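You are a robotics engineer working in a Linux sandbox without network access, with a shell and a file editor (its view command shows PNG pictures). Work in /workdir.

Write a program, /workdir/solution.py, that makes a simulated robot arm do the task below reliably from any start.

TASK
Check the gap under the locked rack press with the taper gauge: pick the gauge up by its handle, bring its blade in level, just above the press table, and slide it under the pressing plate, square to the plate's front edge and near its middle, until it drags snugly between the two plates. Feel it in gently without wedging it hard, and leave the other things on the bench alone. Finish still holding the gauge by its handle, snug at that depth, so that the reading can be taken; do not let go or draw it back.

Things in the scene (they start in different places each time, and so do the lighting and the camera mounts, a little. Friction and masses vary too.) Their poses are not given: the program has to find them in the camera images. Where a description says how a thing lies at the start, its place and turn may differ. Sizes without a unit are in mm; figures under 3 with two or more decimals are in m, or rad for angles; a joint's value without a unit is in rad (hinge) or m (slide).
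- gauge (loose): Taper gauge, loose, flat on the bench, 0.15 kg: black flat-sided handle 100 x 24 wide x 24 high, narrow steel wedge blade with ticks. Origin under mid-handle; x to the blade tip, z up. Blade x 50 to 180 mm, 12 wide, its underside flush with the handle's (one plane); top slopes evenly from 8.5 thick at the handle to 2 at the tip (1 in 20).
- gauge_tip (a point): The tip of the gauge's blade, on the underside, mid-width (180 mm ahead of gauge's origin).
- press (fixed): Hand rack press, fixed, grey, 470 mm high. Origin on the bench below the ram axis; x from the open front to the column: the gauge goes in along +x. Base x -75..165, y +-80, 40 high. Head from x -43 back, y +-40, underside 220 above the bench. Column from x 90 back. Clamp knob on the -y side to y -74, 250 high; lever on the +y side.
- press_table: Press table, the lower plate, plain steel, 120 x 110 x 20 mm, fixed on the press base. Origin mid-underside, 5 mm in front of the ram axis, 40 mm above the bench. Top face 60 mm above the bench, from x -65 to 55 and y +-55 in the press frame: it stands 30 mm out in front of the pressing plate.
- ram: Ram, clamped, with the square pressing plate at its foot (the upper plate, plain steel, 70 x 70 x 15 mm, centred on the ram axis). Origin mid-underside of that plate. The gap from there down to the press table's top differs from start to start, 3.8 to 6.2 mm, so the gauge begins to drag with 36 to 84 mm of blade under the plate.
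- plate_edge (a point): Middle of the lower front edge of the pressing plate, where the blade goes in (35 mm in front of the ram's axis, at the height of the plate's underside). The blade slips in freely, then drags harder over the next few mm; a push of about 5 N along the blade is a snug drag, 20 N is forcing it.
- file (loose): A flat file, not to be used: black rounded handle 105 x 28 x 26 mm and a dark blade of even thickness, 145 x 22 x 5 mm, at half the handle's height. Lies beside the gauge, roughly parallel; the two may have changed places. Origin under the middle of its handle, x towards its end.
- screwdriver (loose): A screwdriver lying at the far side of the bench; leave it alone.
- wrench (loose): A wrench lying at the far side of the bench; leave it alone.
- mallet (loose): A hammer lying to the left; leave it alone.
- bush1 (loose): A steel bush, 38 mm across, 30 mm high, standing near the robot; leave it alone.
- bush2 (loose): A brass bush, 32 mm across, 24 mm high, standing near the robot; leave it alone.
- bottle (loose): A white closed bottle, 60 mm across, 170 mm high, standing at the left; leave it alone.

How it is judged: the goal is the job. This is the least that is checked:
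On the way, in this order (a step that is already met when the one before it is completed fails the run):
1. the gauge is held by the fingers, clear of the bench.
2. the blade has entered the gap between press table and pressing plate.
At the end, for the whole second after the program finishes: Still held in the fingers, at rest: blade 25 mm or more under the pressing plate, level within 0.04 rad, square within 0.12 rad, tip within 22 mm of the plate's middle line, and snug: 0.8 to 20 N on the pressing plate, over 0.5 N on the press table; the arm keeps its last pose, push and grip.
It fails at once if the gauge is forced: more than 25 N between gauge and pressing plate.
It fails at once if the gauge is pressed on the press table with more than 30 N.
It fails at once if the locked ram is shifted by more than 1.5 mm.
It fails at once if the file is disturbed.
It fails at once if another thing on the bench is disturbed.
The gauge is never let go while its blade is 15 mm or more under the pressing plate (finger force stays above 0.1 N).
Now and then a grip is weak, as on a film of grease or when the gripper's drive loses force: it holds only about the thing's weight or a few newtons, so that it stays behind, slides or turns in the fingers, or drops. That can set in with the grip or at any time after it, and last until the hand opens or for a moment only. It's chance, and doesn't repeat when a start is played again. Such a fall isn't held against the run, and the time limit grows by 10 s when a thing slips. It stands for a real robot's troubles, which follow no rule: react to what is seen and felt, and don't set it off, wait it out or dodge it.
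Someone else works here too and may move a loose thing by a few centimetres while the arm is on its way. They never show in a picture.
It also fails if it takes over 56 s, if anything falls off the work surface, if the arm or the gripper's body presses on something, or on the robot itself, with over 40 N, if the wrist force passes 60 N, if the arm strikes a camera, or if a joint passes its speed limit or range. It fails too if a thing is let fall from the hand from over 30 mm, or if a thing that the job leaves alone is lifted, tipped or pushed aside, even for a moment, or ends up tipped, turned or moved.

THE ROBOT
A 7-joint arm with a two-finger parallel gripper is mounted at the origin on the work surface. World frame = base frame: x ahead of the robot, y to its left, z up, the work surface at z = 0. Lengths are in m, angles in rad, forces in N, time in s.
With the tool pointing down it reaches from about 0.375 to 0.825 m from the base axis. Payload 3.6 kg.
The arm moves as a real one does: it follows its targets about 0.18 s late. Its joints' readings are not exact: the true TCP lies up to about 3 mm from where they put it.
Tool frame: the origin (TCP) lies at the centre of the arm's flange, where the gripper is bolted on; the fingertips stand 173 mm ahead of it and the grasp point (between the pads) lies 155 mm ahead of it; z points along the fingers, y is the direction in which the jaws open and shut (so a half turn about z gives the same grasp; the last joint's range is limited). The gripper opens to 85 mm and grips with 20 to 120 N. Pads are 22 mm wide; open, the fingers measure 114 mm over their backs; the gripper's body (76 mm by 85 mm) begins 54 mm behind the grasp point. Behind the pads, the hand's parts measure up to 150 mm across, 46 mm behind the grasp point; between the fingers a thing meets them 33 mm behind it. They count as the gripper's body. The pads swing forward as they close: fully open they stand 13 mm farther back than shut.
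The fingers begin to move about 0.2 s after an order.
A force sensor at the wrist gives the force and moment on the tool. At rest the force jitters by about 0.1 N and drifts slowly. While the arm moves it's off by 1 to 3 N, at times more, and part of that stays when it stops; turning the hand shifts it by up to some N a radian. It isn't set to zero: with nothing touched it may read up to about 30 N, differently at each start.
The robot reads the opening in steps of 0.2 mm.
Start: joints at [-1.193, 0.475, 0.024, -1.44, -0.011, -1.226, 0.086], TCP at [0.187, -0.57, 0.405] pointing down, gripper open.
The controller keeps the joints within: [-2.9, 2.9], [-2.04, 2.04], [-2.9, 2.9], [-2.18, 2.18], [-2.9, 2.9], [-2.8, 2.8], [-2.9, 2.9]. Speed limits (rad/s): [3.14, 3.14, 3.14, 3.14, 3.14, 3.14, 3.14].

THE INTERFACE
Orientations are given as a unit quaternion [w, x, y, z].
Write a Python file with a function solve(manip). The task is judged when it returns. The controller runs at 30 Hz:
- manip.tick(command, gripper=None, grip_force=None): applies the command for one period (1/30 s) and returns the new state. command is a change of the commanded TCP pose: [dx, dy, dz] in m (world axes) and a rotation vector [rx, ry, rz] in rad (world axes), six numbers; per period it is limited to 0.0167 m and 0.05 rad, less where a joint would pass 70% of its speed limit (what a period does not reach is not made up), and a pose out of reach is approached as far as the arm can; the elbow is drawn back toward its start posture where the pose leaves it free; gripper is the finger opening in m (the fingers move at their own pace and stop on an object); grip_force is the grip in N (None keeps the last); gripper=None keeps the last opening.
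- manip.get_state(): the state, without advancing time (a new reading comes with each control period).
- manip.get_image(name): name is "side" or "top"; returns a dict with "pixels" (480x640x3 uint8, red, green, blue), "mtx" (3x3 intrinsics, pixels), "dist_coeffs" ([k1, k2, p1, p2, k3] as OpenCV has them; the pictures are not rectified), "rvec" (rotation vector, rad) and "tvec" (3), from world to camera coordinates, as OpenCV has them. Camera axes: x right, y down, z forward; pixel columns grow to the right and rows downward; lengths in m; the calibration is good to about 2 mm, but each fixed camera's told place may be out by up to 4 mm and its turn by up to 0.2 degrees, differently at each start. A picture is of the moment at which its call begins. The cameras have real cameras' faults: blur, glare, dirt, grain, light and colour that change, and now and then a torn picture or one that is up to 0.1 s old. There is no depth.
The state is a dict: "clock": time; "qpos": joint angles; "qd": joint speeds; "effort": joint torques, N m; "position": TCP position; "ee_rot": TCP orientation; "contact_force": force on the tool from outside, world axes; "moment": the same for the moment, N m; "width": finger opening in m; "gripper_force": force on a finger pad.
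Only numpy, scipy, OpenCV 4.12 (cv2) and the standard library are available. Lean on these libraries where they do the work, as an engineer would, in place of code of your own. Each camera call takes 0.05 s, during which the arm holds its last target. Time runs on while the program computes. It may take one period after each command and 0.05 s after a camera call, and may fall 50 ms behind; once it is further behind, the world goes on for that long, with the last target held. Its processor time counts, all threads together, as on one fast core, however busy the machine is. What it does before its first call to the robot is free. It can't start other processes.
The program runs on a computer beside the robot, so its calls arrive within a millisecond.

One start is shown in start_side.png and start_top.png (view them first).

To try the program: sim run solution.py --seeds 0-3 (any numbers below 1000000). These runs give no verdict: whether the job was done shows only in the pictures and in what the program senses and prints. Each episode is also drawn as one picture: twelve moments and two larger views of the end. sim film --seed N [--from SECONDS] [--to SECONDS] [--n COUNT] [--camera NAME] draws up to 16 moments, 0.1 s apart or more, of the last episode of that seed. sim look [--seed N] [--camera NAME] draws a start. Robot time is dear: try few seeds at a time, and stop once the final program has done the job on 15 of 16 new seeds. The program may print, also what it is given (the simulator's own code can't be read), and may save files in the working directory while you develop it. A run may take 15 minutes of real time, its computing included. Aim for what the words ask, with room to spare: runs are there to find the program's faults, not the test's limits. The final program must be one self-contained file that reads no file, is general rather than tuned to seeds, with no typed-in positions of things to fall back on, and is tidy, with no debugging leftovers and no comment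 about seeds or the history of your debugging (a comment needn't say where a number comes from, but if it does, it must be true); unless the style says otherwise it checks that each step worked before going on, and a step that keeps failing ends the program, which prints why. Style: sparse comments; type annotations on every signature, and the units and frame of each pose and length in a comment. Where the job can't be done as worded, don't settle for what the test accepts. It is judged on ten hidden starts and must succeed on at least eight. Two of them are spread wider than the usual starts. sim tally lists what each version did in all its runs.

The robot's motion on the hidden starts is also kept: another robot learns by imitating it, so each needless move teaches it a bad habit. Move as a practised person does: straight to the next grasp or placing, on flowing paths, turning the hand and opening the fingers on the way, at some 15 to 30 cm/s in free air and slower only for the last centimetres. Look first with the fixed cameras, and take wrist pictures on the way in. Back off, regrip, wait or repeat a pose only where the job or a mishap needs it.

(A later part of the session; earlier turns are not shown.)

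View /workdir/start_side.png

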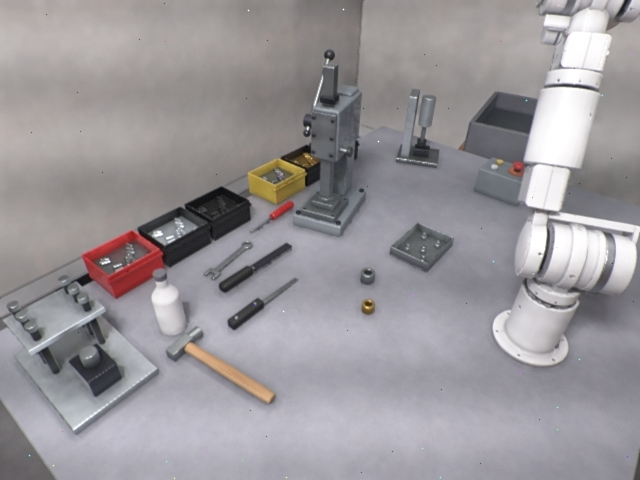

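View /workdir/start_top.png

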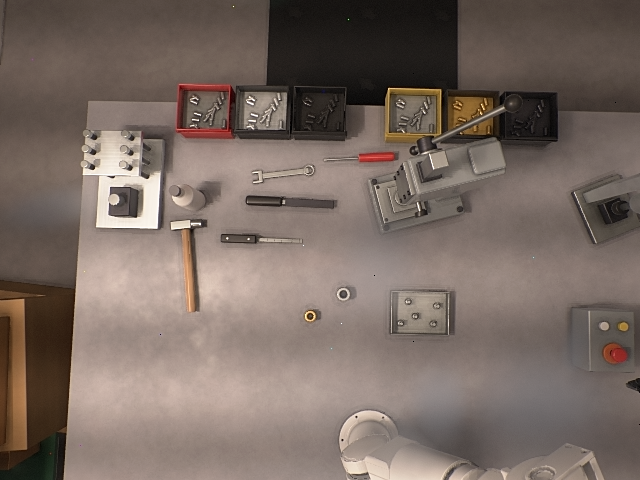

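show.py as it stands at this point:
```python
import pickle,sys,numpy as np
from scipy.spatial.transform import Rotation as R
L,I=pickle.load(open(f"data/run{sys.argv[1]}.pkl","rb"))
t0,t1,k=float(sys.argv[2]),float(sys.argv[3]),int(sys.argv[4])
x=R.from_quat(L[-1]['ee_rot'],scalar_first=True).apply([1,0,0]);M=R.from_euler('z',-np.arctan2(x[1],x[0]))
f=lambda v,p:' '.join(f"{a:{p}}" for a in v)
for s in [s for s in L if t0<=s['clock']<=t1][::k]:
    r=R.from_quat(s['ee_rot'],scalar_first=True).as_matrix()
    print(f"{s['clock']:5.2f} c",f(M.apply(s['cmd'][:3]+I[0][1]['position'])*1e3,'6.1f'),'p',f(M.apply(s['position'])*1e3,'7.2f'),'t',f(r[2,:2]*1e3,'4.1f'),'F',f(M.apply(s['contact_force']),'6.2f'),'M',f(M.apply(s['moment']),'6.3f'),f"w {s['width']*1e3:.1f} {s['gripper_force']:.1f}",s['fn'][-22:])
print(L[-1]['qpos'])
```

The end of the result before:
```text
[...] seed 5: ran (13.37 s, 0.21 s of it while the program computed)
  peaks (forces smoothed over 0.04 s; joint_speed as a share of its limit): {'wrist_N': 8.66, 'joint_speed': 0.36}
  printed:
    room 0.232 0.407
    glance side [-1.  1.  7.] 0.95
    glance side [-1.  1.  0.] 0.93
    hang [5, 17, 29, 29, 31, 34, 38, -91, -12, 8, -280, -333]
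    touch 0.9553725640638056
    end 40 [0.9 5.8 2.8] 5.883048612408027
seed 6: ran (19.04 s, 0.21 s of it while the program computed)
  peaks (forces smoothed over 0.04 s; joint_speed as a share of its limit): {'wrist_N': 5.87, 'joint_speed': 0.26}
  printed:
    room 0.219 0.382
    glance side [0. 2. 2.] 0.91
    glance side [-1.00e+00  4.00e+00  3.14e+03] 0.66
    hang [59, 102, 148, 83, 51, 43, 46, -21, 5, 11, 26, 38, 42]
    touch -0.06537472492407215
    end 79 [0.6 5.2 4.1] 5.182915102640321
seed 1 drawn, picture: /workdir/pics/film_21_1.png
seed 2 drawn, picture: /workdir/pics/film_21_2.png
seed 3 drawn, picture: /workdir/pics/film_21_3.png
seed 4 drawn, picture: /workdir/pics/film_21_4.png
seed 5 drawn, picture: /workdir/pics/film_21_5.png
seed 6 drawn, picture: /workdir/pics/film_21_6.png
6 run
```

```bash
cd /workdir; python3 show.py 5 4.6 13 3 | cut -c1-135; echo; python3 show.py 6 4.6 19 4| cut -c1-135
```

View /workdir/pics/film_21_5.png

```text
 4.61 c -282.6  540.1  184.3 p -283.09  539.15  195.78 t -2.0  2.7 F   5.76   2.46  -1.81 M  0.095 -0.387 -0.259 w 50.0 0.0 reach/glide
 4.71 c -282.6  540.1  180.9 p -282.37  539.43  189.33 t -1.7  3.5 F   5.80   2.24  -1.21 M  0.099 -0.382 -0.253 w 50.0 0.0 reach/glide
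 4.81 c -282.6  540.1  178.5 p -281.90  539.61  184.67 t -1.5  4.0 F   5.90   2.07  -1.58 M  0.102 -0.378 -0.260 w 50.0 0.0 reach/glide
 4.91 c -282.6  540.1  176.9 p -281.69  539.65  181.29 t -1.4  4.2 F   5.81   1.98  -1.73 M  0.086 -0.374 -0.252 w 50.0 0.0 reach/glide
 5.01 c -282.6  540.1  176.9 p -281.67  539.40  178.86 t -1.0  4.7 F   5.82   2.21  -0.90 M  0.118 -0.354 -0.251 w 50.0 0.0 grip
 5.11 c -282.6  540.1  176.9 p -281.78  538.90  177.57 t -0.3  5.3 F   5.46   2.48  -1.14 M  0.109 -0.359 -0.248 w 50.0 0.0 grip
 5.21 c -282.6  540.1  176.9 p -281.76  538.36  176.90 t  0.5  6.0 F   5.86   2.25  -0.76 M  0.105 -0.365 -0.248 w 36.7 0.0 grip
 5.31 c -282.6  540.1  176.9 p -281.73  538.16  176.92 t  1.7  6.5 F   6.76   2.87  -2.96 M  0.138 -0.428 -0.198 w 22.8 62.7 grip
 5.41 c -282.6  540.1  178.9 p -281.96  538.26  176.87 t  1.1  6.4 F   6.02   2.81  -2.17 M  0.111 -0.428 -0.259 w 22.8 61.9 carry/glid
 5.51 c -282.6  540.1  186.9 p -282.19  538.54  177.35 t  0.0  6.0 F   6.39   2.62  -2.68 M  0.122 -0.393 -0.271 w 22.8 61.8 carry/glid
 5.61 c -282.6  540.2  200.9 p -282.29  538.49  179.53 t  2.2  8.4 F   6.17   2.11  -4.48 M  0.083 -0.372 -0.262 w 23.0 56.0 carry/glid
 5.71 c -282.5  541.3  220.9 p -282.30  538.78  189.78 t  2.7  8.4 F   6.31   2.45  -2.64 M  0.126 -0.392 -0.280 w 23.1 38.7 carry/glid
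 5.81 c -281.6  549.8  245.0 p -282.56  539.69  206.71 t  2.2  6.2 F   6.69   2.22  -2.05 M  0.100 -0.396 -0.267 w 22.6 64.7 carry/glid
 5.91 c -278.9  574.5  256.8 p -284.25  543.13  227.26 t  3.4  9.9 F   5.57  -0.27  -1.72 M -0.067 -0.336 -0.259 w 22.6 64.8 carry/glid
 6.01 c -275.3  601.1  260.4 p -283.49  558.43  244.94 t  0.5  8.1 F   5.97   1.58  -4.01 M  0.021 -0.312 -0.243 w 22.6 64.8 carry/glid
 6.11 c -270.4  624.8  261.6 p -281.00  580.97  257.62 t -3.4  2.4 F   5.44   2.23  -2.45 M  0.083 -0.347 -0.259 w 22.6 64.9 carry/glid
 6.21 c -263.7  644.7  261.8 p -277.03  604.75  262.51 t -5.0 -0.2 F   5.95   2.31  -2.48 M  0.097 -0.348 -0.255 w 22.6 64.9 carry/glid
 6.31 c -254.7  659.1  261.7 p -271.19  626.43  264.30 t -4.4 -0.0 F   5.50   1.91  -3.07 M  0.115 -0.343 -0.249 w 22.6 64.9 carry/glid
 6.41 c -245.2  667.0  260.6 p -262.90  644.35  264.75 t -4.2  0.1 F   5.85   2.99  -2.57 M  0.127 -0.332 -0.253 w 22.6 64.9 carry/glid
 6.51 c -237.5  670.5  257.5 p -251.73  657.45  264.29 t -3.9  0.2 F   5.97   3.36  -2.89 M  0.132 -0.324 -0.242 w 22.6 64.9 carry/glid
 6.61 c -232.7  671.8  253.1 p -239.19  666.02  261.99 t  0.5  0.4 F   9.20   3.94  -2.93 M  0.245 -0.721 -0.235 w 22.6 64.9 carry/glid
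 6.71 c -230.4  672.1  248.9 p -234.26  668.87  257.79 t  1.9  4.6 F   6.61   2.63  -2.41 M  0.122 -0.430 -0.255 w 22.6 64.9 carry/glid
 6.81 c -229.4  672.2  245.6 p -233.46  670.15  253.40 t -2.4  4.8 F   5.13   1.65  -2.20 M  0.072 -0.300 -0.252 w 22.6 64.9 carry/glid
 6.91 c -229.0  672.2  243.0 p -232.86  671.27  250.03 t -4.0  1.5 F   5.75   2.44  -2.99 M  0.104 -0.354 -0.250 w 22.6 64.9 carry/glid
 7.01 c -228.8  672.2  241.2 p -232.02  671.82  247.42 t -3.9  0.4 F   4.13   1.85   0.11 M  0.028 -0.512 -0.284 w 22.6 65.2 carry/glid
 7.11 c -228.7  672.2  239.8 p -232.85  670.54  245.10 t -0.6  4.2 F   6.41   0.06   2.85 M  0.004 -1.010 -0.086 w 22.6 65.5 carry/glid
 7.21 c -228.7  672.2  238.8 p -232.09  671.15  242.66 t -3.7  1.0 F   2.83   1.67   2.44 M  0.088 -0.605 -0.248 w 22.6 65.5 carry/glid
 7.31 c -228.7  672.2  238.5 p -230.85  671.16  240.89 t -2.9  2.5 F   2.95   2.06   1.94 M  0.106 -0.610 -0.208 w 22.6 65.6 touch_tabl
 7.41 c -228.7  672.2  238.0 p -229.77  671.31  239.81 t -2.3  3.2 F   3.58   2.59   1.21 M  0.143 -0.553 -0.204 w 22.6 65.5 touch_tabl
 7.51 c -228.7  672.2  237.5 p -229.16  671.33  239.08 t -1.9  3.6 F   2.31   2.58   2.50 M  0.180 -0.588 -0.171 w 22.6 65.6 touch_tabl
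 7.61 c -228.7  672.2  237.0 p -228.66  671.25  238.21 t -1.4  4.5 F   3.74   2.77   1.04 M  0.193 -0.572 -0.167 w 22.6 65.4 touch_tabl
 7.71 c -228.7  672.2  236.5 p -228.45  671.16  237.59 t -1.1  4.8 F   3.37   2.71   2.08 M  0.234 -0.640 -0.130 w 22.6 65.5 touch_tabl
 7.81 c -228.4  672.2  237.3 p -228.47  670.94  236.98 t -1.0  5.4 F   3.72   2.85   0.73 M  0.270 -0.527 -0.056 w 22.6 65.4 slide_in
 7.91 c -227.3  672.2  237.3 p -228.06  670.79  236.67 t -0.7  6.1 F   3.88   2.94   0.92 M  0.255 -0.537 -0.102 w 22.6 65.5 slide_in
 8.01 c -226.0  672.2  237.3 p -227.56  670.68  236.65 t -0.8  6.5 F   3.09   2.81   1.16 M  0.200 -0.502 -0.152 w 22.6 65.5 slide_in
 8.11 c -225.3  672.2  237.3 p -226.60  670.71  236.64 t -0.7  7.0 F   3.07   2.47   1.20 M  0.113 -0.470 -0.219 w 22.6 65.5 slide_in
 8.21 c -224.6  672.2  237.3 p -225.66  670.81  236.65 t -0.6  6.9 F   3.34   2.09   1.56 M  0.095 -0.483 -0.242 w 22.6 65.5 slide_in
 8.31 c -223.6  672.2  237.3 p -224.91  670.90  236.67 t -0.7  6.7 F   3.28   2.19   1.16 M  0.089 -0.475 -0.247 w 22.6 65.5 slide_in
 8.41 c -222.8  672.2  237.3 p -224.10  671.01  236.68 t -0.8  6.4 F   3.07   2.54   0.98 M  0.109 -0.484 -0.260 w 22.6 65.5 slide_in
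 8.51 c -222.0  672.2  237.3 p -223.29  671.10  236.69 t -0.9  6.3 F   3.10   2.12   1.17 M  0.051 -0.484 -0.297 w 22.6 65.5 slide_in
 8.61 c -221.5  672.2  237.3 p -222.48  671.21  236.71 t -1.0  6.1 F   3.09   2.18   1.42 M  0.042 -0.490 -0.306 w 22.6 65.5 slide_in
 8.71 c -220.9  672.2  237.3 p -221.81  671.29  236.73 t -1.0  5.9 F   3.23   2.31   1.48 M  0.053 -0.487 -0.310 w 22.6 65.5 slide_in
 8.81 c -220.1  672.2  237.3 p -221.25  671.32  236.75 t -1.1  5.8 F   3.11   1.94   1.58 M  0.054 -0.477 -0.288 w 22.6 65.5 slide_in
 8.91 c -219.3  672.2  237.3 p -220.59  671.40  236.77 t -1.1  5.6 F   3.53   1.79   1.25 M  0.048 -0.496 -0.293 w 22.6 65.5 slide_in
 9.01 c -218.3  672.2  237.3 p -219.85  671.51  236.79 t -1.2  5.5 F   3.34   1.81   1.28 M  0.045 -0.485 -0.290 w 22.6 65.5 slide_in
 9.11 c -217.3  672.2  237.3 p -219.03  671.66  236.81 t -1.3  5.2 F   2.66   1.94   1.57 M  0.042 -0.468 -0.294 w 22.6 65.5 slide_in
 9.21 c -216.8  672.2  237.3 p -218.25  671.80  236.89 t -1.5  4.9 F   2.99   2.01   1.48 M  0.040 -0.455 -0.303 w 22.6 65.5 slide_in
 9.31 c -216.1  672.2  237.3 p -217.39  671.96  237.41 t -1.7  4.0 F   3.84   1.78   0.96 M  0.064 -0.433 -0.308 w 22.6 65.4 slide_in
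 9.41 c -214.4  672.2  237.3 p -216.55  671.87  237.58 t -1.6  3.8 F   4.20   2.32   0.05 M  0.124 -0.424 -0.243 w 22.6 65.4 slide_in
 9.51 c -212.6  672.3  237.3 p -215.72  671.52  237.60 t -1.5  4.1 F   4.44   2.19   0.14 M  0.109 -0.429 -0.245 w 22.6 65.4 slide_in
 9.61 c -210.8  672.3  237.3 p -214.83  671.18  237.65 t -1.5  4.2 F   3.96   2.40   0.49 M  0.166 -0.406 -0.208 w 22.6 65.3 slide_in
 9.71 c -208.9  672.3  237.3 p -213.19  671.05  237.68 t -1.5  4.4 F   3.80   2.63   0.05 M  0.135 -0.404 -0.215 w 22.6 65.3 slide_in
 9.81 c -206.9  672.3  237.3 p -210.98  671.10  237.68 t -1.4  4.5 F   3.77   2.03   0.19 M  0.107 -0.394 -0.231 w 22.6 65.3 slide_in
 9.91 c -204.9  672.3  237.3 p -208.74  671.18  237.69 t -1.4  4.5 F   4.00   2.33  -0.11 M  0.117 -0.418 -0.245 w 22.6 65.3 slide_in
10.01 c -202.5  672.3  237.3 p -206.54  671.25  237.70 t -1.4  4.5 F   4.27   2.42  -0.16 M  0.109 -0.417 -0.255 w 22.6 65.3 slide_in
10.11 c -199.5  672.3  237.3 p -204.22  671.29  237.70 t -1.5  4.5 F   3.77   2.70  -0.05 M  0.112 -0.398 -0.242 w 22.6 65.3 slide_in
10.21 c -196.1  672.3  237.3 p -201.53  671.31  237.71 t -1.5  4.5 F   4.04   2.26   0.23 M  0.107 -0.381 -0.238 w 22.6 65.3 slide_in
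10.31 c -192.6  672.3  237.3 p -198.38  671.33  237.71 t -1.5  4.5 F   4.02   2.39   0.29 M  0.123 -0.390 -0.255 w 22.6 65.3 slide_in
10.41 c -189.1  672.3  237.3 p -194.97  671.35  237.72 t -1.5  4.5 F   3.81   1.98   0.38 M  0.100 -0.371 -0.243 w 22.6 65.3 slide_in
10.51 c -186.0  672.3  237.3 p -191.51  671.36  237.73 t -1.5  4.5 F   3.54   2.07   0.26 M  0.097 -0.341 -0.228 w 22.6 65.3 slide_in
10.61 c -183.7  672.3  237.3 p -188.20  671.38  237.74 t -1.4  4.5 F   3.89   2.03   0.16 M  0.105 -0.361 -0.244 w 22.6 65.3 slide_in
10.71 c -181.4  672.3  237.3 p -185.48  671.38  237.74 t -1.5  4.5 F   3.73   2.20   0.81 M  0.109 -0.344 -0.237 w 22.6 65.3 slide_in
10.81 c -179.6  672.3  237.3 p -183.10  671.37  237.74 t -1.5  4.5 F   3.40   2.37   0.70 M  0.100 -0.325 -0.239 w 22.6 65.3 slide_in
10.91 c -178.0  672.3  237.3 p -181.05  671.36  237.74 t -1.5  4.5 F   3.91   1.75   0.76 M  0.101 -0.337 -0.246 w 22.6 65.3 slide_in
11.01 c -176.2  672.3  237.3 p -179.27  671.35  237.73 t -1.5  4.5 F   3.64   2.32   0.65 M  0.103 -0.321 -0.254 w 22.6 65.3 slide_in
11.11 c -174.8  672.3  237.3 p -177.54  671.34  237.73 t -1.5  4.5 F   3.27   2.37   0.82 M  0.109 -0.313 -0.248 w 22.6 65.4 slide_in
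11.21 c -173.7  672.3  237.3 p -175.93  671.35  237.73 t -1.6  4.5 F   3.41   2.58   0.94 M  0.117 -0.269 -0.262 w 22.6 65.4 slide_in
11.31 c -172.8  672.3  237.3 p -175.00  671.32  237.77 t -2.1  4.3 F   2.11   2.40   1.29 M  0.113 -0.089 -0.257 w 22.6 65.4 slide_in
11.41 c -172.6  672.3  237.3 p -174.31  671.27  237.81 t -2.5  4.3 F   1.00   2.41   1.66 M  0.105  0.071 -0.250 w 22.6 65.4 slide_in
11.51 c -172.4  672.3  237.3 p -173.93  671.24  237.81 t -2.7  4.2 F   0.43   2.16   1.67 M  0.101  0.207 -0.249 w 22.6 65.5 slide_in
11.61 c -172.3  672.3  237.3 p -173.71  671.23  237.82 t -2.9  4.2 F  -0.16   2.51   2.08 M  0.099  0.266 -0.246 w 22.6 65.5 slide_in/h
11.71 c -172.3  672.3  237.3 p -173.49  671.24  237.83 t -3.1  4.1 F  -0.36   2.15   2.12 M  0.105  0.329 -0.253 w 22.6 65.5 slide_in/h
11.81 c -172.3  672.3  237.3 p -173.30  671.25  237.84 t -3.3  4.1 F  -0.28   1.97   1.87 M  0.091  0.364 -0.250 w 22.6 65.5 slide_in/h
11.91 c -172.3  672.3  237.3 p -173.12  671.25  237.85 t -3.5  4.2 F  -0.56   2.05   2.23 M  0.109  0.417 -0.228 w 22.6 65.6 slide_in/h
12.01 c -172.3  672.3  237.3 p -172.96  671.26  237.86 t -3.7  4.2 F  -1.43   2.27   2.33 M  0.128  0.486 -0.217 w 22.6 65.6 slide_in/h
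[ 0.13298439  0.79285035  0.08347586 -1.32769695 -0.06368151 -1.02638238
  1.93310047]

 4.61 c -220.8  488.0  178.1 p -220.68  487.14  183.93 t -1.1  4.2 F  -6.49  -3.33   0.91 M -0.140  0.202 -0.159 w 50.0 0.0 reach/glide
 4.74 c -220.8  488.0  176.9 p -220.45  486.67  179.65 t -1.0  5.5 F  -6.82  -3.29   0.91 M -0.115  0.211 -0.178 w 50.0 0.0 grip
 4.88 c -220.8  488.0  176.9 p -220.09  485.87  177.32 t -0.5  7.4 F  -7.03  -3.17   0.66 M -0.109  0.209 -0.179 w 50.0 0.0 grip
 5.01 c -220.8  488.0  176.9 p -220.22  486.03  176.96 t -0.5  7.2 F  -6.89  -3.32   0.64 M -0.119  0.209 -0.166 w 36.7 0.0 grip
 5.14 c -220.8  488.0  176.9 p -220.75  486.82  177.40 t -1.3  4.3 F  -6.22  -4.10  14.31 M -0.023  0.283 -0.174 w 22.8 62.7 grip
 5.28 c -220.8  488.0  183.6 p -220.75  486.80  177.53 t -1.7  4.2 F  -6.43  -2.81  -1.03 M -0.086  0.177 -0.162 w 22.8 60.5 carry/glid
 5.41 c -220.7  488.0  200.9 p -220.57  486.32  180.11 t -0.7 10.4 F  -6.98  -3.28  -1.97 M -0.145  0.255 -0.187 w 22.8 60.5 carry/glid
 5.54 c -217.8  489.5  228.7 p -220.29  486.95  195.31 t -0.5  9.4 F  -6.36  -2.95  -0.62 M -0.115  0.235 -0.171 w 22.8 60.5 carry/glid
 5.67 c -195.1  501.2  252.4 p -218.68  488.47  219.97 t -1.2  7.6 F  -8.74  -3.65  -0.04 M -0.197  0.379 -0.183 w 22.8 60.5 carry/glid
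 5.81 c -162.4  518.0  258.9 p -202.54  497.67  243.00 t -1.7  4.9 F  -7.26  -4.11   0.63 M -0.155  0.312 -0.169 w 22.8 60.5 carry/glid
 5.94 c -129.0  534.5  261.3 p -173.90  512.42  254.28 t -1.3  5.2 F  -7.82  -3.62  -0.02 M -0.116  0.268 -0.165 w 22.8 60.5 carry/glid
 6.08 c  -96.3  549.7  262.1 p -141.57  528.56  261.54 t -2.1  1.1 F  -6.73  -3.59   0.97 M -0.102  0.251 -0.141 w 22.8 60.5 carry/glid
 6.21 c  -67.8  561.5  262.3 p -108.93  543.85  264.04 t -2.3  0.2 F  -6.93  -3.67   0.53 M -0.120  0.253 -0.140 w 22.8 60.5 carry/glid
 6.34 c  -44.2  569.3  261.9 p  -77.26  556.69  264.67 t -2.3  0.2 F  -7.28  -3.40  -0.52 M -0.098  0.237 -0.119 w 22.8 60.5 carry/glid
 6.47 c  -28.1  573.2  259.9 p  -49.54  565.59  264.50 t -1.2  0.3 F  -5.77  -3.14  -0.77 M -0.103  0.137 -0.120 w 22.8 60.5 carry/glid
 6.61 c  -18.2  574.8  255.6 p  -32.70  570.58  262.02 t -1.7  1.9 F  -5.89  -2.76  -0.87 M -0.087  0.209 -0.120 w 22.8 60.5 carry/glid
 6.74 c  -13.7  575.3  250.1 p  -21.60  572.71  257.58 t -1.4  5.3 F  -6.73  -2.82  -0.60 M -0.118  0.231 -0.119 w 22.8 60.5 carry/glid
 6.88 c  -12.1  575.4  245.6 p  -15.86  574.20  252.55 t -1.6  4.3 F  -6.41  -2.86  -0.52 M -0.118  0.247 -0.123 w 22.8 60.5 carry/glid
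 7.01 c  -11.7  575.4  242.6 p  -13.48  575.47  248.50 t -1.9  2.0 F  -6.77  -3.73  -0.43 M -0.135  0.254 -0.114 w 22.8 60.5 carry/glid
 7.14 c  -11.5  575.4  240.6 p  -12.48  575.49  244.95 t -1.8  2.1 F  -6.49  -3.01  -0.69 M -0.121  0.244 -0.115 w 22.8 60.5 carry/glid
 7.28 c  -11.5  575.4  239.3 p  -11.77  574.99  242.16 t -1.6  3.3 F  -6.71  -2.84  -0.60 M -0.120  0.256 -0.133 w 22.8 60.5 carry/glid
 7.41 c  -11.5  575.4  238.7 p  -11.12  574.72  240.46 t -1.5  3.9 F  -6.49  -2.87  -0.44 M -0.109  0.252 -0.123 w 22.8 60.5 touch_tabl
 7.54 c  -11.5  575.4  238.0 p  -10.55  574.59  239.47 t -1.4  4.2 F  -6.36  -2.69  -0.69 M -0.104  0.232 -0.115 w 22.8 60.5 touch_tabl
 7.67 c  -11.5  575.4  237.3 p  -10.73  574.52  238.69 t -1.4  4.4 F  -6.67  -2.74  -0.74 M -0.106  0.264 -0.131 w 22.8 60.5 touch_tabl
 7.81 c  -11.5  575.4  236.7 p  -11.08  574.47  237.98 t -1.4  4.5 F  -6.87  -2.89  -0.58 M -0.110  0.251 -0.134 w 22.8 60.5 touch_tabl
 7.94 c  -11.5  575.4  236.0 p  -11.32  574.45  237.29 t -1.4  4.5 F  -6.72  -3.08  -0.11 M -0.115  0.196 -0.134 w 22.8 60.5 touch_tabl
 8.07 c  -11.0  575.4  236.8 p  -11.39  574.49  236.73 t -1.2  4.3 F  -6.66  -3.15   0.64 M -0.131  0.073 -0.112 w 22.8 60.6 slide_in
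 8.21 c   -9.0  575.4  236.8 p  -11.37  574.41  236.60 t -1.3  4.4 F  -6.86  -3.67   0.87 M -0.137  0.058 -0.119 w 22.8 60.6 slide_in
 8.34 c   -7.0  575.4  236.8 p  -11.37  574.20  236.65 t -1.3  5.2 F  -7.05  -3.67   0.77 M -0.139  0.095 -0.136 w 22.8 60.7 slide_in
 8.47 c   -5.0  575.4  236.8 p  -11.38  573.85  236.68 t -1.2  6.9 F  -7.16  -3.35   0.68 M -0.130  0.110 -0.142 w 22.8 60.6 slide_in
 8.61 c   -3.4  575.4  236.8 p   -9.16  573.84  236.70 t -1.5  6.7 F  -7.85  -3.22   0.46 M -0.110  0.212 -0.136 w 22.8 60.7 slide_in
 8.74 c   -2.1  575.4  236.8 p   -5.55  574.05  236.75 t -1.4  4.9 F  -7.89  -3.08   0.94 M -0.119  0.227 -0.124 w 22.8 60.7 slide_in
 8.88 c   -0.4  575.4  236.8 p   -3.07  574.07  236.78 t -1.5  4.3 F  -7.58  -3.24   0.87 M -0.108  0.220 -0.111 w 22.8 60.7 slide_in
 9.01 c    1.6  575.4  236.8 p   -0.86  573.94  236.82 t -1.4  4.7 F  -7.98  -2.74   0.91 M -0.108  0.235 -0.115 w 22.8 60.7 slide_in
 9.14 c    3.2  575.4  236.8 p    1.23  574.00  237.02 t -1.4  4.8 F  -7.21  -3.16   0.47 M -0.110  0.225 -0.127 w 22.8 60.6 slide_in
 9.28 c    5.7  575.4  236.8 p    3.09  574.20  237.21 t -1.4  4.5 F  -6.59  -2.71  -0.11 M -0.107  0.238 -0.106 w 22.8 60.6 slide_in
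 9.41 c    8.2  575.4  236.8 p    5.17  574.33  237.10 t -1.4  4.7 F  -7.09  -2.47  -0.09 M -0.093  0.228 -0.126 w 22.8 60.6 slide_in
 9.54 c   10.8  575.4  236.8 p    7.57  574.40  237.12 t -1.4  4.6 F  -7.27  -3.01   0.21 M -0.106  0.255 -0.119 w 22.8 60.6 slide_in
 9.68 c   13.8  575.4  236.8 p   10.13  574.43  237.13 t -1.4  4.6 F  -7.38  -3.27   0.22 M -0.119  0.246 -0.120 w 22.8 60.6 slide_in
 9.81 c   17.5  575.4  236.8 p   13.03  574.45  237.14 t -1.4  4.6 F  -7.48  -3.01   0.32 M -0.107  0.241 -0.122 w 22.8 60.6 slide_in
 9.94 c   21.7  575.4  236.8 p   16.56  574.46  237.16 t -1.4  4.6 F  -7.64  -3.36  -0.16 M -0.101  0.259 -0.130 w 22.8 60.6 slide_in
10.07 c   25.2  575.4  236.8 p   20.52  574.47  237.16 t -1.4  4.6 F  -7.79  -3.22   0.57 M -0.119  0.265 -0.141 w 22.8 60.6 slide_in
10.21 c   29.0  575.4  236.8 p   24.17  574.47  237.17 t -1.4  4.6 F  -6.86  -3.07   0.45 M -0.121  0.256 -0.118 w 22.8 60.6 slide_in
10.34 c   33.1  575.4  236.8 p   27.86  574.49  237.17 t -1.4  4.6 F  -7.27  -3.38   0.27 M -0.113  0.266 -0.108 w 22.8 60.6 slide_in
10.47 c   36.3  575.4  236.8 p   31.91  574.49  237.17 t -1.4  4.6 F  -7.67  -2.85   0.35 M -0.096  0.276 -0.135 w 22.8 60.6 slide_in
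10.61 c   38.6  575.4  236.8 p   35.31  574.49  237.17 t -1.4  4.6 F  -7.25  -3.36   0.38 M -0.123  0.280 -0.122 w 22.8 60.6 slide_in
10.74 c   41.3  575.4  236.8 p   37.87  574.50  237.17 t -1.4  4.6 F  -7.61  -3.51   0.26 M -0.126  0.276 -0.111 w 22.8 60.6 slide_in
10.88 c   43.9  575.4  236.8 p   40.44  574.51  237.18 t -1.4  4.5 F  -7.30  -3.10   0.54 M -0.112  0.286 -0.116 w 22.8 60.6 slide_in
11.01 c   46.5  575.4  236.8 p   43.05  574.51  237.18 t -1.4  4.6 F  -7.89  -3.35   0.53 M -0.109  0.278 -0.107 w 22.8 60.6 slide_in
11.14 c   48.7  575.4  236.8 p   45.66  574.52  237.18 t -1.4  4.5 F  -7.56  -2.73   0.62 M -0.101  0.290 -0.108 w 22.8 60.6 slide_in
11.28 c   51.2  575.5  236.8 p   48.04  574.52  237.18 t -1.4  4.6 F  -7.58  -3.22   1.00 M -0.117  0.296 -0.120 w 22.8 60.6 slide_in
11.41 c   53.3  575.5  236.8 p   50.43  574.52  237.18 t -1.4  4.5 F  -7.68  -3.27   0.92 M -0.118  0.302 -0.115 w 22.8 60.6 slide_in
11.54 c   55.3  575.5  236.8 p   52.67  574.52  237.18 t -1.4  4.6 F  -7.90  -3.04   1.03 M -0.105  0.300 -0.129 w 22.8 60.6 slide_in
11.68 c   57.1  575.5  236.8 p   54.66  574.52  237.18 t -1.4  4.6 F  -7.39  -2.84   0.97 M -0.114  0.315 -0.106 w 22.8 60.6 slide_in
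11.81 c   59.1  575.5  236.8 p   56.56  574.53  237.18 t -1.4  4.5 F  -7.89  -3.11   1.51 M -0.117  0.321 -0.119 w 22.8 60.7 slide_in
11.94 c   60.7  575.5  236.8 p   58.48  574.53  237.18 t -1.4  4.5 F  -7.76  -3.25   1.15 M -0.114  0.328 -0.117 w 22.8 60.7 slide_in
12.07 c   62.2  575.5  236.8 p   60.16  574.54  237.18 t -1.4  4.6 F  -7.78  -3.38   1.17 M -0.125  0.343 -0.116 w 22.8 60.7 slide_in
12.21 c   63.8  575.5  236.8 p   61.75  574.54  237.18 t -1.4  4.5 F  -7.78  -3.36   1.41 M -0.103  0.327 -0.118 w 22.8 60.7 slide_in
12.34 c   65.6  575.5  236.8 p   63.33  574.54  237.18 t -1.4  4.5 F  -7.68  -2.83   1.71 M -0.131  0.347 -0.103 w 22.8 60.7 slide_in
12.47 c   67.1  575.5  236.8 p   65.05  574.54  237.18 t -1.4  4.5 F  -8.10  -3.36   1.55 M -0.121  0.351 -0.120 w 22.8 60.7 slide_in
12.61 c   68.4  575.5  236.8 p   66.60  574.54  237.18 t -1.4  4.6 F  -7.80  -2.68   1.68 M -0.095  0.359 -0.126 w 22.8 60.7 slide_in
12.74 c   70.0  575.5  236.8 p   68.02  574.55  237.18 t -1.4  4.5 F  -8.03  -3.08   1.33 M -0.106  0.364 -0.127 w 22.8 60.7 slide_in
12.88 c   71.1  575.5  236.8 p   69.52  574.55  237.18 t -1.4  4.5 F  -8.68  -3.21   1.24 M -0.105  0.375 -0.126 w 22.8 60.7 slide_in
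13.01 c   71.5  575.5  236.8 p   70.71  574.54  237.18 t -1.4  4.5 F  -8.49  -3.27   1.41 M -0.096  0.378 -0.133 w 22.8 60.7 slide_in
13.14 c   72.1  575.5  236.8 p   71.31  574.55  237.17 t -1.4  4.6 F  -8.68  -2.99   1.40 M -0.108  0.394 -0.129 w 22.8 60.7 slide_in
13.28 c   72.5  575.5  236.8 p   71.86  574.55  237.18 t -1.4  4.6 F  -8.21  -3.08   1.43 M -0.104  0.382 -0.120 w 22.8 60.7 slide_in
13.41 c   73.3  575.5  236.8 p   72.35  574.55  237.17 t -1.4  4.6 F  -8.28  -3.11   1.65 M -0.104  0.387 -0.129 w 22.8 60.7 slide_in
13.54 c   73.9  575.5  236.8 p   73.08  574.55  237.17 t -1.4  4.6 F  -8.30  -3.05   1.81 M -0.092  0.397 -0.120 w 22.8 60.7 slide_in
13.68 c   74.6  575.5  236.8 p   73.74  574.55  237.17 t -1.4  4.6 F  -8.13  -2.96   2.06 M -0.111  0.394 -0.111 w 22.8 60.7 slide_in
13.81 c   75.5  575.5  236.8 p   74.43  574.55  237.17 t -1.4  4.6 F  -8.40  -3.07   1.96 M -0.110  0.402 -0.111 w 22.8 60.7 slide_in
13.94 c   76.2  575.5  236.8 p   75.26  574.55  237.17 t -1.4  4.6 F  -8.39  -3.26   1.92 M -0.107  0.406 -0.116 w 22.8 60.8 slide_in
14.07 c   77.0  575.5  236.8 p   76.03  574.55  237.17 t -1.4  4.6 F  -8.47  -3.35   1.95 M -0.100  0.413 -0.127 w 22.8 60.8 slide_in
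14.21 c   77.4  575.5  236.8 p   76.80  574.55  237.17 t -1.4  4.6 F  -9.00  -2.96   2.00 M -0.094  0.424 -0.126 w 22.8 60.8 slide_in
14.34 c   77.7  575.5  236.8 p   77.26  574.55  237.17 t -1.4  4.6 F  -9.08  -2.85   2.33 M -0.101  0.434 -0.131 w 22.8 60.8 slide_in
14.47 c   77.9  575.5  236.8 p   77.56  574.55  237.17 t -1.4  4.6 F  -9.05  -3.00   2.24 M -0.113  0.435 -0.126 w 22.8 60.8 slide_in
14.61 c   78.2  575.5  236.8 p   77.84  574.55  237.17 t -1.4  4.6 F  -8.89  -3.19   2.37 M -0.118  0.447 -0.121 w 22.8 60.8 slide_in
14.74 c   78.5  575.5  236.8 p   78.12  574.55  237.17 t -1.4  4.6 F  -8.89  -3.36   2.63 M -0.111  0.448 -0.120 w 22.8 60.8 slide_in
14.88 c   78.7  575.5  236.8 p   78.39  574.55  237.17 t -1.4  4.6 F  -8.93  -2.93   2.68 M -0.117  0.457 -0.116 w 22.8 60.8 slide_in
15.01 c   79.0  575.5  236.8 p   78.66  574.55  237.17 t -1.4  4.6 F  -9.02  -2.93   2.41 M -0.101  0.453 -0.124 w 22.8 60.8 slide_in
15.14 c   79.3  575.5  236.8 p   78.93  574.55  237.17 t -1.4  4.6 F  -8.98  -2.73   2.86 M -0.105  0.457 -0.126 w 22.8 60.8 slide_in
15.28 c   79.5  575.5  236.8 p   79.20  574.55  237.17 t -1.4  4.6 F  -9.08  -3.12   2.60 M -0.113  0.464 -0.113 w 22.8 60.8 slide_in
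15.41 c   79.8  575.5  236.8 p   79.47  574.55  237.17 t -1.4  4.6 F  -9.20  -2.70   2.80 M -0.100  0.458 -0.133 w 22.8 60.8 slide_in
15.54 c   80.1  575.5  236.8 p   79.73  574.55  237.17 t -1.4  4.6 F  -9.02  -3.02   2.80 M -0.114  0.471 -0.118 w 22.8 60.8 slide_in
15.68 c   80.3  575.5  236.8 p   80.00  574.55  237.17 t -1.4  4.6 F  -9.00  -2.74   2.80 M -0.110  0.472 -0.121 w 22.8 60.8 slide_in
15.81 c   80.6  575.5  236.8 p   80.27  574.55  237.17 t -1.4  4.6 F  -9.30  -2.89   2.60 M -0.100  0.474 -0.143 w 22.8 60.8 slide_in
15.94 c   80.9  575.5  236.8 p   80.53  574.55  237.16 t -1.4  4.6 F  -9.37  -2.98   2.51 M -0.105  0.479 -0.136 w 22.8 60.8 slide_in
16.07 c   81.1  575.5  236.8 p   80.80  574.55  237.17 t -1.4  4.6 F  -9.17  -2.99   2.51 M -0.099  0.481 -0.133 w 22.8 60.8 slide_in
16.21 c   81.4  575.5  236.8 p   81.07  574.55  237.17 t -1.4  4.6 F  -9.25  -2.89   2.71 M -0.110  0.476 -0.124 w 22.8 60.8 slide_in
16.34 c   81.7  575.5  236.8 p   81.32  574.55  237.17 t -1.4  4.6 F  -8.91  -3.07   2.68 M -0.111  0.484 -0.131 w 22.8 60.8 slide_in
16.48 c   81.9  575.5  236.8 p   81.56  574.55  237.17 t -1.4  4.6 F  -9.29  -3.09   2.94 M -0.112  0.507 -0.134 w 22.8 60.8 slide_in
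16.61 c   82.2  575.5  236.8 p   81.80  574.55  237.17 t -1.5  4.6 F  -9.21  -2.91   2.57 M -0.114  0.524 -0.121 w 22.8 60.8 slide_in
16.74 c   82.5  575.5  236.8 p   82.03  574.56  237.17 t -1.5  4.6 F  -9.34  -2.86   2.98 M -0.096  0.560 -0.132 w 22.8 60.8 slide_in
16.88 c   82.7  575.5  236.8 p   82.26  574.56  237.17 t -1.6  4.7 F -10.01  -2.97   2.94 M -0.095  0.618 -0.123 w 22.8 60.8 slide_in
17.01 c   83.0  575.5  236.8 p   82.48  574.56  237.17 t -1.6  4.7 F  -9.80  -2.77   3.05 M -0.089  0.671 -0.130 w 22.8 60.9 slide_in
17.14 c   83.3  575.5  236.8 p   82.71  574.55  237.18 t -1.6  4.8 F -10.56  -2.79   3.11 M -0.072  0.726 -0.124 w 22.8 60.9 slide_in
17.27 c   83.5  575.5  236.8 p   82.94  574.56  237.18 t -1.7  4.8 F -11.16  -2.81   3.36 M -0.078  0.813 -0.124 w 22.8 60.9 slide_in/h
17.41 c   83.5  575.5  236.8 p   83.11  574.56  237.18 t -1.7  4.9 F -11.56  -2.73   3.15 M -0.075  0.872 -0.131 w 22.8 60.9 slide_in/h
17.54 c   83.5  575.5  236.8 p   83.18  574.56  237.18 t -1.7  4.9 F -11.63  -2.87   3.49 M -0.067  0.904 -0.121 w 22.8 60.9 slide_in/h
17.68 c   83.5  575.5  236.8 p   83.21  574.56  237.17 t -1.8  4.9 F -11.68  -3.02   3.45 M -0.066  0.942 -0.115 w 22.8 60.9 slide_in/h
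[-0.11897119  0.62514778 -0.01415424 -1.67634114  0.01299352 -0.84517256
  1.49525664]
```

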